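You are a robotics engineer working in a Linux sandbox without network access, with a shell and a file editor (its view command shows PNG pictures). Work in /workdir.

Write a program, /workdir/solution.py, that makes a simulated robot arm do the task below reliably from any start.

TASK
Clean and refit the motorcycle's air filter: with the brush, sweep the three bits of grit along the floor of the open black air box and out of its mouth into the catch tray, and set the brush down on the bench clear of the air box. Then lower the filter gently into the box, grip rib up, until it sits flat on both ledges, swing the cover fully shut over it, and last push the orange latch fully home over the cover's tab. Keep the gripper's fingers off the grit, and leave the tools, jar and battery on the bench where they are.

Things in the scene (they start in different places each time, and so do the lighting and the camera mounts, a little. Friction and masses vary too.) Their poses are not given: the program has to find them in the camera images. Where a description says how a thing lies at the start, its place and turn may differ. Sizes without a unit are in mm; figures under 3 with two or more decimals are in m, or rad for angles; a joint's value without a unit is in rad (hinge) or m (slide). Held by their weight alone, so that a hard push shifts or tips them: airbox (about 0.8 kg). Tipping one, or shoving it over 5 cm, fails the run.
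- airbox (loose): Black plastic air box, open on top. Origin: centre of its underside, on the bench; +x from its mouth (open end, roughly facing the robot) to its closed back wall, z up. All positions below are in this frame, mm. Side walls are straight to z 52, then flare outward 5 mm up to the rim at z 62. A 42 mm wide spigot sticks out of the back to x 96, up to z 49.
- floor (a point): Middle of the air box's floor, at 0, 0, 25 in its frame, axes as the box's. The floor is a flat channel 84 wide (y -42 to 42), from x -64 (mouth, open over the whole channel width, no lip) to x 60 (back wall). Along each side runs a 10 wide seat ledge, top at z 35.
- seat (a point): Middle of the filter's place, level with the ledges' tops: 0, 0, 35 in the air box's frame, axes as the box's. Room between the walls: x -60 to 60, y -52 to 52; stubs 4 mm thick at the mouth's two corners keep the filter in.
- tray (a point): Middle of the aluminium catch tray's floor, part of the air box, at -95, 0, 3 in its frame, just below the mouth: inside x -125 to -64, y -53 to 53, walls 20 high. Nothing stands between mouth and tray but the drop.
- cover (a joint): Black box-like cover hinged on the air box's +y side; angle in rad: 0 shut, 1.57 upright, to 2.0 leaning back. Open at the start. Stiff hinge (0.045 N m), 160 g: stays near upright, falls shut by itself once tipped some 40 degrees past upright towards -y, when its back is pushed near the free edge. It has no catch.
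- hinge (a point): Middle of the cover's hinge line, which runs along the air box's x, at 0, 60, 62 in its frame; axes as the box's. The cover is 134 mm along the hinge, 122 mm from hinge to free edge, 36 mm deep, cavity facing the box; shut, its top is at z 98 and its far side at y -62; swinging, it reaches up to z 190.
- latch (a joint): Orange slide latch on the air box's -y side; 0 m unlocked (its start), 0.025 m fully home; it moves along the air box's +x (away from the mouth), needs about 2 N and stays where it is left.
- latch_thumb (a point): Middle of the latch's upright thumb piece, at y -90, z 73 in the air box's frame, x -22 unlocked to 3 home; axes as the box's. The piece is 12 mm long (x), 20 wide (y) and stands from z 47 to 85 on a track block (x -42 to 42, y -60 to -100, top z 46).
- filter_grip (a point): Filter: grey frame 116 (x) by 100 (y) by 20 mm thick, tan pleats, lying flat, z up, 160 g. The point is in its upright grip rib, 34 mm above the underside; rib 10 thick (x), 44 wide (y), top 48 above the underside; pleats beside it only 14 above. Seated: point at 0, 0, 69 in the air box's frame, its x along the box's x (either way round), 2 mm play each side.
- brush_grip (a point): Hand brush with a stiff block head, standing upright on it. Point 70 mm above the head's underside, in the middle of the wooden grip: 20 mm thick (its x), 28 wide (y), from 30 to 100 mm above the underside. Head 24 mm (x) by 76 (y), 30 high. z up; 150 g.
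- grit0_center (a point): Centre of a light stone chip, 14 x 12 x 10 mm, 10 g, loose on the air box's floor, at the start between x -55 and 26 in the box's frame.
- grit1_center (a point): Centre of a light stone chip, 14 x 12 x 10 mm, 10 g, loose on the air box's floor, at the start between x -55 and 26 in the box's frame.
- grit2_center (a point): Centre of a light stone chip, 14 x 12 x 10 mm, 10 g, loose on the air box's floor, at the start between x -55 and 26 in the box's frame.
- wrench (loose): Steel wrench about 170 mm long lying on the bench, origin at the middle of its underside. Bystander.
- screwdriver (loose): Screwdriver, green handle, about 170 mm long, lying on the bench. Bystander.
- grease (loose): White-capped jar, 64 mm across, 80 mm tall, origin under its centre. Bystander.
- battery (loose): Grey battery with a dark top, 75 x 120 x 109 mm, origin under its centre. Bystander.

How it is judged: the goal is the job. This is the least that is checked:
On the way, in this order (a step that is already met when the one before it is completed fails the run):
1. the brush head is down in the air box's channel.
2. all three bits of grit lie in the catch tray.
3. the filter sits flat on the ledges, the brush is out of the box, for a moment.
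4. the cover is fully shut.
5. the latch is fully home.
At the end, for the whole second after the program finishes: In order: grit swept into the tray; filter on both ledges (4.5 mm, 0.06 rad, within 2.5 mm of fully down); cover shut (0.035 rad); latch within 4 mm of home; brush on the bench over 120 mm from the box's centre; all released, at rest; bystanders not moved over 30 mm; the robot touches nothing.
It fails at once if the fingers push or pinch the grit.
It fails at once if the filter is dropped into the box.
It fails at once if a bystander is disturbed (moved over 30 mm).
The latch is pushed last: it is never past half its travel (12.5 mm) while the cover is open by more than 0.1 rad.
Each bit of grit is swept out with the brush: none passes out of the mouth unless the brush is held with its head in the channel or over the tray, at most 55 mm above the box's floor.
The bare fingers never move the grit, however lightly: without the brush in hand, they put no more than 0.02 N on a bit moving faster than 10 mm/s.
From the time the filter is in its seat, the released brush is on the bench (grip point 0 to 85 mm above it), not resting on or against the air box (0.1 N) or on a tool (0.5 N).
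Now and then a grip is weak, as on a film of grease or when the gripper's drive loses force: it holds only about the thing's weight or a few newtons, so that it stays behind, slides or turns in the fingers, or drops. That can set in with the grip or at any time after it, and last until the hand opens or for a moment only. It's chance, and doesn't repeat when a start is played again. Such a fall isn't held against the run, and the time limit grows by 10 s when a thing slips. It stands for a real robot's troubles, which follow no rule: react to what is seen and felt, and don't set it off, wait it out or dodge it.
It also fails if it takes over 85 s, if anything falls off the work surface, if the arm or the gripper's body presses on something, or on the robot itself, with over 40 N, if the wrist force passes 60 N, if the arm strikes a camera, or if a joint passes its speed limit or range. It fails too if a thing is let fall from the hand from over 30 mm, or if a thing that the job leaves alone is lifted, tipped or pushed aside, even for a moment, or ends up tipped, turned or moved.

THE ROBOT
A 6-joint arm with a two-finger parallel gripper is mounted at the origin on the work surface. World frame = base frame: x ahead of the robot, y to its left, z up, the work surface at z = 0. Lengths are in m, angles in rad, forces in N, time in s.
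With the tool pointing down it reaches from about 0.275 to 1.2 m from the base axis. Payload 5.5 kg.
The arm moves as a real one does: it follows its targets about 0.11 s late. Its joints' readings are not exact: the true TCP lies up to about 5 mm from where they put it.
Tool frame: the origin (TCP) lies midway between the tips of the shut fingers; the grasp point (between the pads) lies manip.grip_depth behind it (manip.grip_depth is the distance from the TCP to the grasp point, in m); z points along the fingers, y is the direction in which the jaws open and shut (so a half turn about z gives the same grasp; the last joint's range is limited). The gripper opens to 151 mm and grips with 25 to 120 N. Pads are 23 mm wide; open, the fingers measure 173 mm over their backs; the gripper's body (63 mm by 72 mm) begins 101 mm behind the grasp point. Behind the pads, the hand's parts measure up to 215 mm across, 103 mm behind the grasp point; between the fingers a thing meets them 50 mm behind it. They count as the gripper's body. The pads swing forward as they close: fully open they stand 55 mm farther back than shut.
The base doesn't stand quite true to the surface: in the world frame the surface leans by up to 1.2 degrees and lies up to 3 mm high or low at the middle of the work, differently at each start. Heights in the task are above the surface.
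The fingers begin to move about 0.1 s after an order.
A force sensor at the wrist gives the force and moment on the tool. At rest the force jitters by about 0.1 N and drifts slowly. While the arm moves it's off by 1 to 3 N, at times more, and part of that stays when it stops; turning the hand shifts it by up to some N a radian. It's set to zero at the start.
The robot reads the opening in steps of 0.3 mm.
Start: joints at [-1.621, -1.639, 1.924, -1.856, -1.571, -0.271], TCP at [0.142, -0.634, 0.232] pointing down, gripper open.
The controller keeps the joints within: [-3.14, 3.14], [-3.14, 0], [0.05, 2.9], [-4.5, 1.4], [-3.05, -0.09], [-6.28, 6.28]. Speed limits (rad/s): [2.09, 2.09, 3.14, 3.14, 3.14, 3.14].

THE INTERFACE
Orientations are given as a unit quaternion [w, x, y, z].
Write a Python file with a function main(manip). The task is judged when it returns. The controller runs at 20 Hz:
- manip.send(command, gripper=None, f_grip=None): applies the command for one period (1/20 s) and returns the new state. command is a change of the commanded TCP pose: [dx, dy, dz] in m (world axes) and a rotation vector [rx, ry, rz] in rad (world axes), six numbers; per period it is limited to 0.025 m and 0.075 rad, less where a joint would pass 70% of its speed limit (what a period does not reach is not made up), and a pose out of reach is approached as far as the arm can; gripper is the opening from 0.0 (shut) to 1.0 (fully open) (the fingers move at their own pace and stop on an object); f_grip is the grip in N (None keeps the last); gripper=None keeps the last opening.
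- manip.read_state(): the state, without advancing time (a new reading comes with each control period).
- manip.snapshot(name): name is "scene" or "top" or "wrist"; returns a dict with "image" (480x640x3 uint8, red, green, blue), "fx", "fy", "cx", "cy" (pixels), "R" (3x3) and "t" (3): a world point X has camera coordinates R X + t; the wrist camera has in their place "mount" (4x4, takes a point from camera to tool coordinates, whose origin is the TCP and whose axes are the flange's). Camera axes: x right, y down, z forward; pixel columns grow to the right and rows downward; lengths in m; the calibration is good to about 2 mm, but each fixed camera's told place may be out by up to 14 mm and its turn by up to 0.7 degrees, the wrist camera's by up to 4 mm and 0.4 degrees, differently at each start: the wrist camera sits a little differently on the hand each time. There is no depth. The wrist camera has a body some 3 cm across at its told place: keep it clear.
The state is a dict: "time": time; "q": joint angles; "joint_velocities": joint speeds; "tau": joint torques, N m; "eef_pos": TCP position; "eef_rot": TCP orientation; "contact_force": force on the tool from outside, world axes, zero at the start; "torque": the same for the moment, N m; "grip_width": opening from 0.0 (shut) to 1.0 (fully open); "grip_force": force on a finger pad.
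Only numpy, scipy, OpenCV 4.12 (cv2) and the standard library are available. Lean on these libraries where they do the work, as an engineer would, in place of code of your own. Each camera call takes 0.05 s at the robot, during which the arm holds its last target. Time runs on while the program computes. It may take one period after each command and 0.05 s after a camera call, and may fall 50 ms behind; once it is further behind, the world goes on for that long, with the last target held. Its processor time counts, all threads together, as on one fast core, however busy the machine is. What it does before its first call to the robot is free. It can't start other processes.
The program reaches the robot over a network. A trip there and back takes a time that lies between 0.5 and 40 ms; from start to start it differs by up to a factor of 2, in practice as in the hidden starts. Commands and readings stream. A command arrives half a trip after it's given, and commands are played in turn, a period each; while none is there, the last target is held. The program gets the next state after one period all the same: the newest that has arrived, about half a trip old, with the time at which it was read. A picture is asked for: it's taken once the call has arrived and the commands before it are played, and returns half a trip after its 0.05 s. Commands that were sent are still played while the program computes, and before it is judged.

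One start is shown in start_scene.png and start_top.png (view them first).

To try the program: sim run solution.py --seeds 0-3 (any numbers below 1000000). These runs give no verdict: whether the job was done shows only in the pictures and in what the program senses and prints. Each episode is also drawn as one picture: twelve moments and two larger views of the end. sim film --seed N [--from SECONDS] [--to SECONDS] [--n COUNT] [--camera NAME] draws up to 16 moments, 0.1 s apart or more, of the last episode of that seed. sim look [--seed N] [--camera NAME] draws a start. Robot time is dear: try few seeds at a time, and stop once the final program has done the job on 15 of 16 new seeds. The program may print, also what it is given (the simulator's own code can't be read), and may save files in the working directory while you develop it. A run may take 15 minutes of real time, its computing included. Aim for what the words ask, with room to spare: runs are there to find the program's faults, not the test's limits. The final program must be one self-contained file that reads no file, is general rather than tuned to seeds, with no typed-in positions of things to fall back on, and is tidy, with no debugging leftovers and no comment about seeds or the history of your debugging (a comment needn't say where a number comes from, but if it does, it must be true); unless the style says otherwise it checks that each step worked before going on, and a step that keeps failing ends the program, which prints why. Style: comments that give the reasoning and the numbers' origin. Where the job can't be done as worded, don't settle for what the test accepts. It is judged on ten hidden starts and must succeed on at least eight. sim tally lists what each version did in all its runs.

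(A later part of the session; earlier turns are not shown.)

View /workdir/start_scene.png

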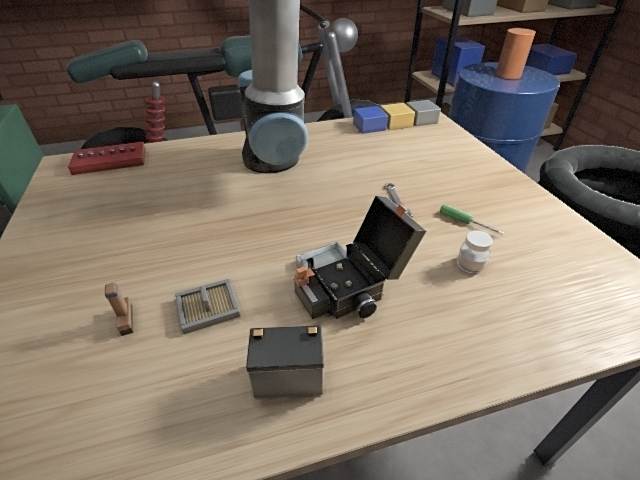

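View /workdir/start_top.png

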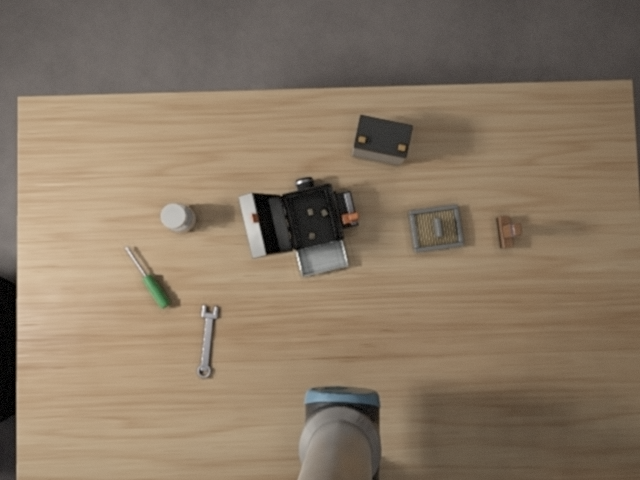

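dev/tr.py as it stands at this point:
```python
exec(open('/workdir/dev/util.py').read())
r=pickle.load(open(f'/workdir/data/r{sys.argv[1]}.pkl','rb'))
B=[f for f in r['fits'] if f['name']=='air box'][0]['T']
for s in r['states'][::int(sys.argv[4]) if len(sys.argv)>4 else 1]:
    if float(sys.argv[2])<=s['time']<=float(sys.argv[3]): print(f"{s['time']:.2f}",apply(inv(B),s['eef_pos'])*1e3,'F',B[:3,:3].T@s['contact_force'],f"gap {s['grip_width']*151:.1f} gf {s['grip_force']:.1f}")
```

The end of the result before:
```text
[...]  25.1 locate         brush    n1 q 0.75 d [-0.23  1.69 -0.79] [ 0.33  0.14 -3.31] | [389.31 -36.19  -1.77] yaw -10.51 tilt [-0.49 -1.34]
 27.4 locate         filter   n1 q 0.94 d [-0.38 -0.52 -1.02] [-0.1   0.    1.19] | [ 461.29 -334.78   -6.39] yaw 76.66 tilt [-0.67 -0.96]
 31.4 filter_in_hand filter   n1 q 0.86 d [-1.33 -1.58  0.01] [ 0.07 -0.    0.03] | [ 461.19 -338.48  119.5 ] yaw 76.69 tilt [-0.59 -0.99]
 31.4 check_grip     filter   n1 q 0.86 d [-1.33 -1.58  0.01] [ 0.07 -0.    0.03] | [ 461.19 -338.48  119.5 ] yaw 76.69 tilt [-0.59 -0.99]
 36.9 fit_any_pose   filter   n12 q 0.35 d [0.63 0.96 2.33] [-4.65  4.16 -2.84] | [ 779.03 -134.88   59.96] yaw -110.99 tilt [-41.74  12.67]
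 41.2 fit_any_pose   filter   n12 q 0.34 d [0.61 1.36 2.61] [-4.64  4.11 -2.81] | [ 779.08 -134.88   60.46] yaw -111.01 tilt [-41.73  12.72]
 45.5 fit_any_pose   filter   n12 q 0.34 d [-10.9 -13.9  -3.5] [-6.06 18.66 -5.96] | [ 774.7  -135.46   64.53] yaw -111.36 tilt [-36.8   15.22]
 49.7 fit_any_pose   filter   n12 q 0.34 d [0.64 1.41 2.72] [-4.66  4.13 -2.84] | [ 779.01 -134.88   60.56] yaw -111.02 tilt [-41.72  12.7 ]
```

```bash
cd /workdir; cat > dev/shots.py <<'E'
exec(open('/workdir/dev/util.py').read())
ims=[]
for a in sys.argv[1:]:
    s,t0,t1=a.split(':');r=pickle.load(open(f'/workdir/data/r{s}.pkl','rb'))
    for v in r['shots']:
        if float(t0)<=v['state']['time']<=float(t1):
            im=v['image'].copy();cv2.putText(im,f"{s} {v['state']['time']:.1f}",(5,25),0,.8,(255,255,0),2);ims.append(im)
sheet(ims,3)
E
python3 dev/shots.py 7:33:37 4:12.5:17 6:13:21; python3 dev/tr.py 6 10.8 12.2; python3 dev/tr.py 6 15.6 19 2; echo;  python3 dev/tr.py 6 25 28.6 5; python3 dev/tr.py 4 11.5 37 10; for s in 4 6 7; do cp data/r$s.pkl data/old$s.pkl; done
```

View /workdir/m.png

```text
10.80 [ 44.01  -0.7  166.52] F [ 0.55 -0.44  0.94] gap 18.5 gf 49.5
10.85 [ 44.19  -0.64 158.1 ] F [ 0.84 -0.54  1.09] gap 18.5 gf 49.5
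10.90 [ 44.06  -0.59 147.62] F [ 0.61 -0.91  0.49] gap 18.5 gf 49.5
10.95 [ 43.68  -0.53 137.04] F [-0.55 -0.58 -1.95] gap 18.5 gf 49.5
11.00 [ 43.19  -0.44 128.46] F [ 0.17 -0.1  -3.11] gap 18.5 gf 49.5
11.05 [ 42.89  -0.38 123.36] F [-0.59 -0.02 -3.42] gap 18.5 gf 49.5
11.10 [ 42.85  -0.36 121.24] F [-0.03 -0.16 -1.02] gap 21.0 gf 0.0
11.15 [ 43.16  -0.44 120.81] F [ 0.5  -0.11 -0.05] gap 24.4 gf 0.0
11.20 [ 43.4   -0.49 120.84] F [ 0.63 -0.24  0.22] gap 24.6 gf 0.0
11.25 [ 43.51  -0.52 120.91] F [ 0.18 -0.12  0.17] gap 24.6 gf 0.0
11.30 [ 43.57  -0.52 120.96] F [ 0.16 -0.2   0.2 ] gap 24.6 gf 0.0
11.35 [ 43.59  -0.53 120.99] F [ 0.26 -0.13  0.19] gap 24.6 gf 0.0
11.40 [ 43.59  -0.54 121.  ] F [ 0.25 -0.17  0.24] gap 24.6 gf 0.0
11.45 [ 43.63  -0.54 120.89] F [ 0.19 -0.28  0.55] gap 24.6 gf 0.0
11.50 [ 43.68  -0.55 120.32] F [ 0.21 -0.18  0.32] gap 24.6 gf 0.0
11.55 [ 43.67  -0.55 119.41] F [ 0.28 -0.11  0.59] gap 21.8 gf 0.0
11.60 [ 44.4   -0.66 119.26] F [-3.56  3.11 26.11] gap 15.6 gf 51.1
11.65 [ 45.06  -0.71 119.23] F [-6.54  3.4  35.96] gap 15.6 gf 52.2
11.70 [ 45.48  -0.76 119.44] F [-5.5   3.25 26.57] gap 15.6 gf 51.2
11.75 [ 45.04  -0.74 119.69] F [-2.35  0.32  8.13] gap 15.6 gf 50.4
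11.80 [ 44.8   -0.73 119.74] F [-1.37  0.2   5.77] gap 15.4 gf 50.6
11.93 [ 44.68  -0.74 119.74] F [-1.13 -0.18  5.8 ] gap 15.4 gf 50.6
11.97 [ 44.69  -0.74 119.73] F [-1.43  0.19  5.92] gap 15.4 gf 50.6
12.03 [ 44.63  -0.73 119.66] F [ 0.52 -0.11 -0.97] gap 18.2 gf 22.3
12.07 [ 44.44  -0.67 119.37] F [ 0.08 -0.28 -0.01] gap 25.9 gf 0.0
12.12 [ 44.41  -0.65 119.28] F [ 0.1  -0.11  0.35] gap 33.8 gf 0.0
12.18 [ 44.41  -0.66 119.27] F [ 0.23 -0.31  0.3 ] gap 37.2 gf 0.0
15.66 [43.74 -0.96 73.48] F [0.29 0.01 0.19] gap 33.8 gf 0.0
15.76 [43.74 -0.96 73.49] F [ 0.09 -0.11  0.06] gap 27.9 gf 0.0
15.86 [43.74 -0.95 73.49] F [0.21 0.01 0.22] gap 21.8 gf 0.0
15.96 [44.07 -1.04 73.82] F [ 1.47 -0.4   0.66] gap 18.5 gf 49.6
16.06 [44.06 -1.04 73.8 ] F [ 0.81 -0.39  2.81] gap 18.5 gf 50.2
16.16 [44.02 -1.02 73.77] F [ 0.03  0.01 -0.45] gap 19.2 gf 25.5
16.26 [43.78 -0.97 73.52] F [ 0.56 -0.18  0.19] gap 20.0 gf 4.5
16.36 [43.79 -0.96 73.52] F [ 0.44 -0.13  0.26] gap 20.0 gf 4.3
16.54 [43.78 -0.97 73.52] F [ 0.42 -0.32  0.27] gap 20.0 gf 4.3
16.64 [43.69 -0.93 74.25] F [ 0.55 -0.5  -0.03] gap 20.0 gf 4.2
16.74 [43.68 -0.63 74.86] F [ 0.4  -0.68 -0.07] gap 20.0 gf 4.2
16.84 [43.46 -0.16 74.92] F [ 0.18 -0.41  0.17] gap 20.0 gf 4.3
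16.94 [43.42 -0.03 74.94] F [ 0.1  -0.43 -0.01] gap 20.0 gf 4.2
17.04 [43.45 -0.02 74.89] F [-0.13 -0.46  0.56] gap 20.0 gf 4.3
17.14 [43.46 -0.01 74.38] F [-0.06 -0.05  0.54] gap 20.0 gf 4.3
17.24 [43.45 -0.01 73.61] F [-0.07  0.11  0.79] gap 20.0 gf 4.3
17.34 [43.44  0.   72.82] F [-0.27  0.04  0.45] gap 20.0 gf 4.3
17.44 [43.43  0.01 72.03] F [0.09 0.1  0.39] gap 20.0 gf 4.3
17.54 [43.45 -0.   71.27] F [ 0.06 -0.13  0.52] gap 20.0 gf 4.3
17.64 [43.45  0.   70.5 ] F [-0.26 -0.07  0.53] gap 20.0 gf 4.3
17.74 [43.44 -0.01 69.71] F [-0.11 -0.22  0.73] gap 20.0 gf 4.3
17.84 [43.44 -0.   68.94] F [-0.17 -0.08  0.59] gap 20.0 gf 4.3
17.94 [43.44  0.   68.15] F [-0.12 -0.34  0.38] gap 20.0 gf 4.3
18.04 [43.46 -0.01 67.39] F [ 0.14 -0.16  0.56] gap 20.0 gf 4.3
18.14 [43.46 -0.   66.61] F [ 0.13 -0.18  0.8 ] gap 20.0 gf 4.3
18.24 [43.42 -0.   66.08] F [ 0.05 -0.02  0.06] gap 22.6 gf 0.0
18.34 [43.43  0.   65.99] F [-0.08 -0.11  0.43] gap 38.2 gf 0.0
18.44 [43.45 -0.01 66.  ] F [ 0.18 -0.18  0.43] gap 42.0 gf 0.0
18.54 [43.12  0.05 67.8 ] F [-0.07  0.29 -2.21] gap 42.0 gf 0.0
18.64 [42.81  0.1  79.37] F [ 0.13 -0.26 -1.84] gap 42.0 gf 0.0
18.74 [ 43.21   0.01 100.62] F [ 0.76 -0.39  0.15] gap 42.0 gf 0.0
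18.84 [ 43.79  -0.07 122.15] F [-0.09  0.71  2.79] gap 42.0 gf 0.0
18.94 [ 44.08  -0.13 134.3 ] F [-0.22  0.21  1.49] gap 42.0 gf 0.0

25.06 [ 43.79  -0.58 116.28] F [ 0.3   0.44 -1.05] gap 18.5 gf 49.5
25.31 [ 43.86  -0.57 108.97] F [ 0.44 -0.08 -0.56] gap 18.5 gf 49.5
25.56 [ 43.94  -0.49 101.69] F [ 0.62 -0.36 -0.9 ] gap 18.5 gf 49.5
25.81 [44.07 -0.43 94.4 ] F [ 0.38  0.29 -1.04] gap 18.5 gf 49.5
26.06 [44.08 -0.34 87.26] F [ 0.19  0.25 -1.35] gap 18.5 gf 49.5
26.31 [44.18 -0.34 86.01] F [ 0.25 -0.03 -1.11] gap 18.5 gf 49.5
26.56 [44.15 -0.34 83.6 ] F [ 0.23 -0.08 -0.91] gap 18.5 gf 49.5
26.81 [44.16 -0.35 81.13] F [ 0.4  -0.04 -0.84] gap 18.5 gf 49.5
27.06 [44.13 -0.34 78.59] F [ 0.24  0.01 -1.01] gap 18.5 gf 49.5
27.31 [44.14 -0.34 76.1 ] F [ 0.2  -0.12 -0.66] gap 18.5 gf 49.5
27.56 [44.14 -0.34 73.59] F [ 0.15  0.16 -0.95] gap 18.5 gf 49.5
27.81 [44.14 -0.35 71.11] F [ 0.28 -0.13 -0.99] gap 18.5 gf 49.5
28.06 [44.14 -0.33 68.61] F [ 0.33 -0.04 -0.9 ] gap 18.5 gf 49.5
28.31 [43.63 -0.24 76.3 ] F [ 1.25 -0.12 -2.78] gap 18.5 gf 49.5
28.56 [ 44.19  -0.36 126.35] F [-0.17  0.55 -0.86] gap 18.5 gf 49.5
11.77 [ 157.55 -429.44  174.04] F [ 0.42  0.18 -0.5 ] gap 24.4 gf 0.0
12.35 [ 154.09 -413.25  158.59] F [1.05 1.26 3.63] gap 7.4 gf 0.0
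12.85 [ 153.49 -412.77  182.69] F [-0.38  1.26  1.38] gap -0.0 gf 0.0
13.35 [ 150.31 -417.13  237.97] F [-2.07  1.33  0.21] gap 49.0 gf 0.0
13.85 [ 141.09 -433.63  313.18] F [-0.08  0.01  0.4 ] gap 128.9 gf 0.0
14.35 [ 137.96 -438.74  336.79] F [-0.14  0.41 -0.08] gap 151.0 gf 0.0
15.01 [ 137.04 -455.11  253.77] F [ 0.32 -0.28 -1.63] gap 151.0 gf 0.0
15.60 [ 138.45 -462.1   216.89] F [-3.1   0.76  0.37] gap 151.0 gf 0.0
16.10 [ 254.7  -462.24  216.75] F [ 0.8   0.02 -0.2 ] gap 151.0 gf 0.0
17.55 [ 257.11 -466.46  217.13] F [-1.03  1.33  0.25] gap 115.9 gf 0.0
18.05 [ 262.58 -490.81  217.18] F [ 0.6  -0.62  0.93] gap 50.0 gf 0.0
18.55 [ 266.19 -508.86  216.45] F [ 0.66 -1.17 -0.99] gap 50.0 gf 0.0
19.05 [ 266.52 -509.69   93.62] F [ 0.26 -0.25 -2.86] gap 50.0 gf 0.0
19.55 [ 251.43 -496.16   38.53] F [-0.38  0.42 -1.41] gap 50.0 gf 0.0
20.05 [ 247.1  -492.3    32.82] F [ 0.89 -0.48 -0.23] gap 50.0 gf 0.0
20.55 [ 239.28 -485.25   22.71] F [ 0.54 -0.83 -0.12] gap 50.0 gf 0.0
21.05 [ 231.86 -478.56   13.19] F [ 0.28 -0.29 -0.56] gap 50.0 gf 0.0
21.55 [ 231.69 -478.42   12.93] F [ 0.48 -0.3  -0.  ] gap 30.5 gf 0.1
22.05 [ 231.71 -478.4    13.22] F [ 0.71 -0.27  1.63] gap 25.4 gf 50.4
22.55 [ 231.78 -478.53   91.97] F [ 0.86 -0.14 -1.42] gap 23.6 gf 52.4
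23.22 [ 231.7  -478.43  139.44] F [ 0.51 -0.33 -1.67] gap 23.6 gf 52.5
23.72 [ 230.94 -477.76  142.58] F [ 0.96 -0.81 -1.78] gap 23.6 gf 52.4
24.22 [ 228.57 -475.2   154.53] F [ 0.58 -0.24 -1.59] gap 23.6 gf 52.3
24.72 [ 225.27 -471.59  170.45] F [ 0.41  0.49 -0.38] gap 23.6 gf 52.2
25.22 [ 222.04 -468.22  184.49] F [-0.08  1.01 -0.76] gap 23.6 gf 52.1
25.72 [ 220.11 -466.44  191.8 ] F [-0.27  0.33 -1.54] gap 23.6 gf 52.1
26.30 [ 220.43 -466.25  177.21] F [-0.44  0.03  1.72] gap 23.6 gf 52.2
26.80 [ 218.2  -464.35  102.27] F [-0.18  0.1  -1.05] gap 23.6 gf 52.2
27.30 [ 218.29 -464.36   94.63] F [-0.22  0.29 -1.13] gap 23.6 gf 52.2
27.80 [ 218.28 -464.36   83.87] F [-0.44  0.25 -0.94] gap 23.6 gf 52.2
28.30 [ 218.23 -464.35   73.7 ] F [-0.21 -0.22 -1.32] gap 23.6 gf 52.1
28.80 [ 218.29 -464.37   70.95] F [-0.21  0.15 -1.32] gap 23.6 gf 52.2
29.30 [ 218.45 -464.41   69.15] F [-0.16 -0.14  0.19] gap 32.8 gf 0.0
29.80 [ 196.55 -441.99  100.5 ] F [ 1.12 -0.17  0.57] gap 45.6 gf 0.0
30.30 [ 184.19 -429.01  156.21] F [-0.36  0.46  0.91] gap 47.2 gf 0.0
30.80 [ 189.59 -431.08  156.49] F [-0.37  0.43  1.43] gap 126.4 gf 0.0
31.30 [ 202.85 -436.3   156.7 ] F [-0.49  0.18  0.68] gap 151.0 gf 0.0
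31.80 [ 215.57 -441.37  156.91] F [-0.55  0.59 -0.72] gap 151.0 gf 0.0
32.30 [ 220.55 -443.33  156.88] F [ 0.02  0.9  -0.26] gap 151.0 gf 0.0
32.89 [ 230.53 -471.55  120.33] F [-0.16 -0.65 -2.52] gap 115.9 gf 0.0
33.39 [ 232.74 -477.49  112.86] F [-0.3   0.89  0.02] gap 45.1 gf 0.0
33.89 [ 233.35 -478.08   71.15] F [ 0.22  1.38 -0.36] gap 45.1 gf 0.0
34.39 [ 233.6  -478.33   47.84] F [-0.46  0.94 -0.03] gap 45.1 gf 0.0
34.89 [ 233.91 -478.49   48.23] F [-0.34  1.51  2.23] gap 18.5 gf 49.3
35.48 [ 233.53 -478.32   48.78] F [-0.45  0.97 -2.78] gap 18.5 gf 49.3
35.98 [ 233.75 -478.42  138.19] F [ 0.25 -0.52 -0.83] gap 18.5 gf 49.3
36.56 [ 233.51 -478.21  174.13] F [-0.24  0.88 -1.5 ] gap 18.5 gf 49.3
```

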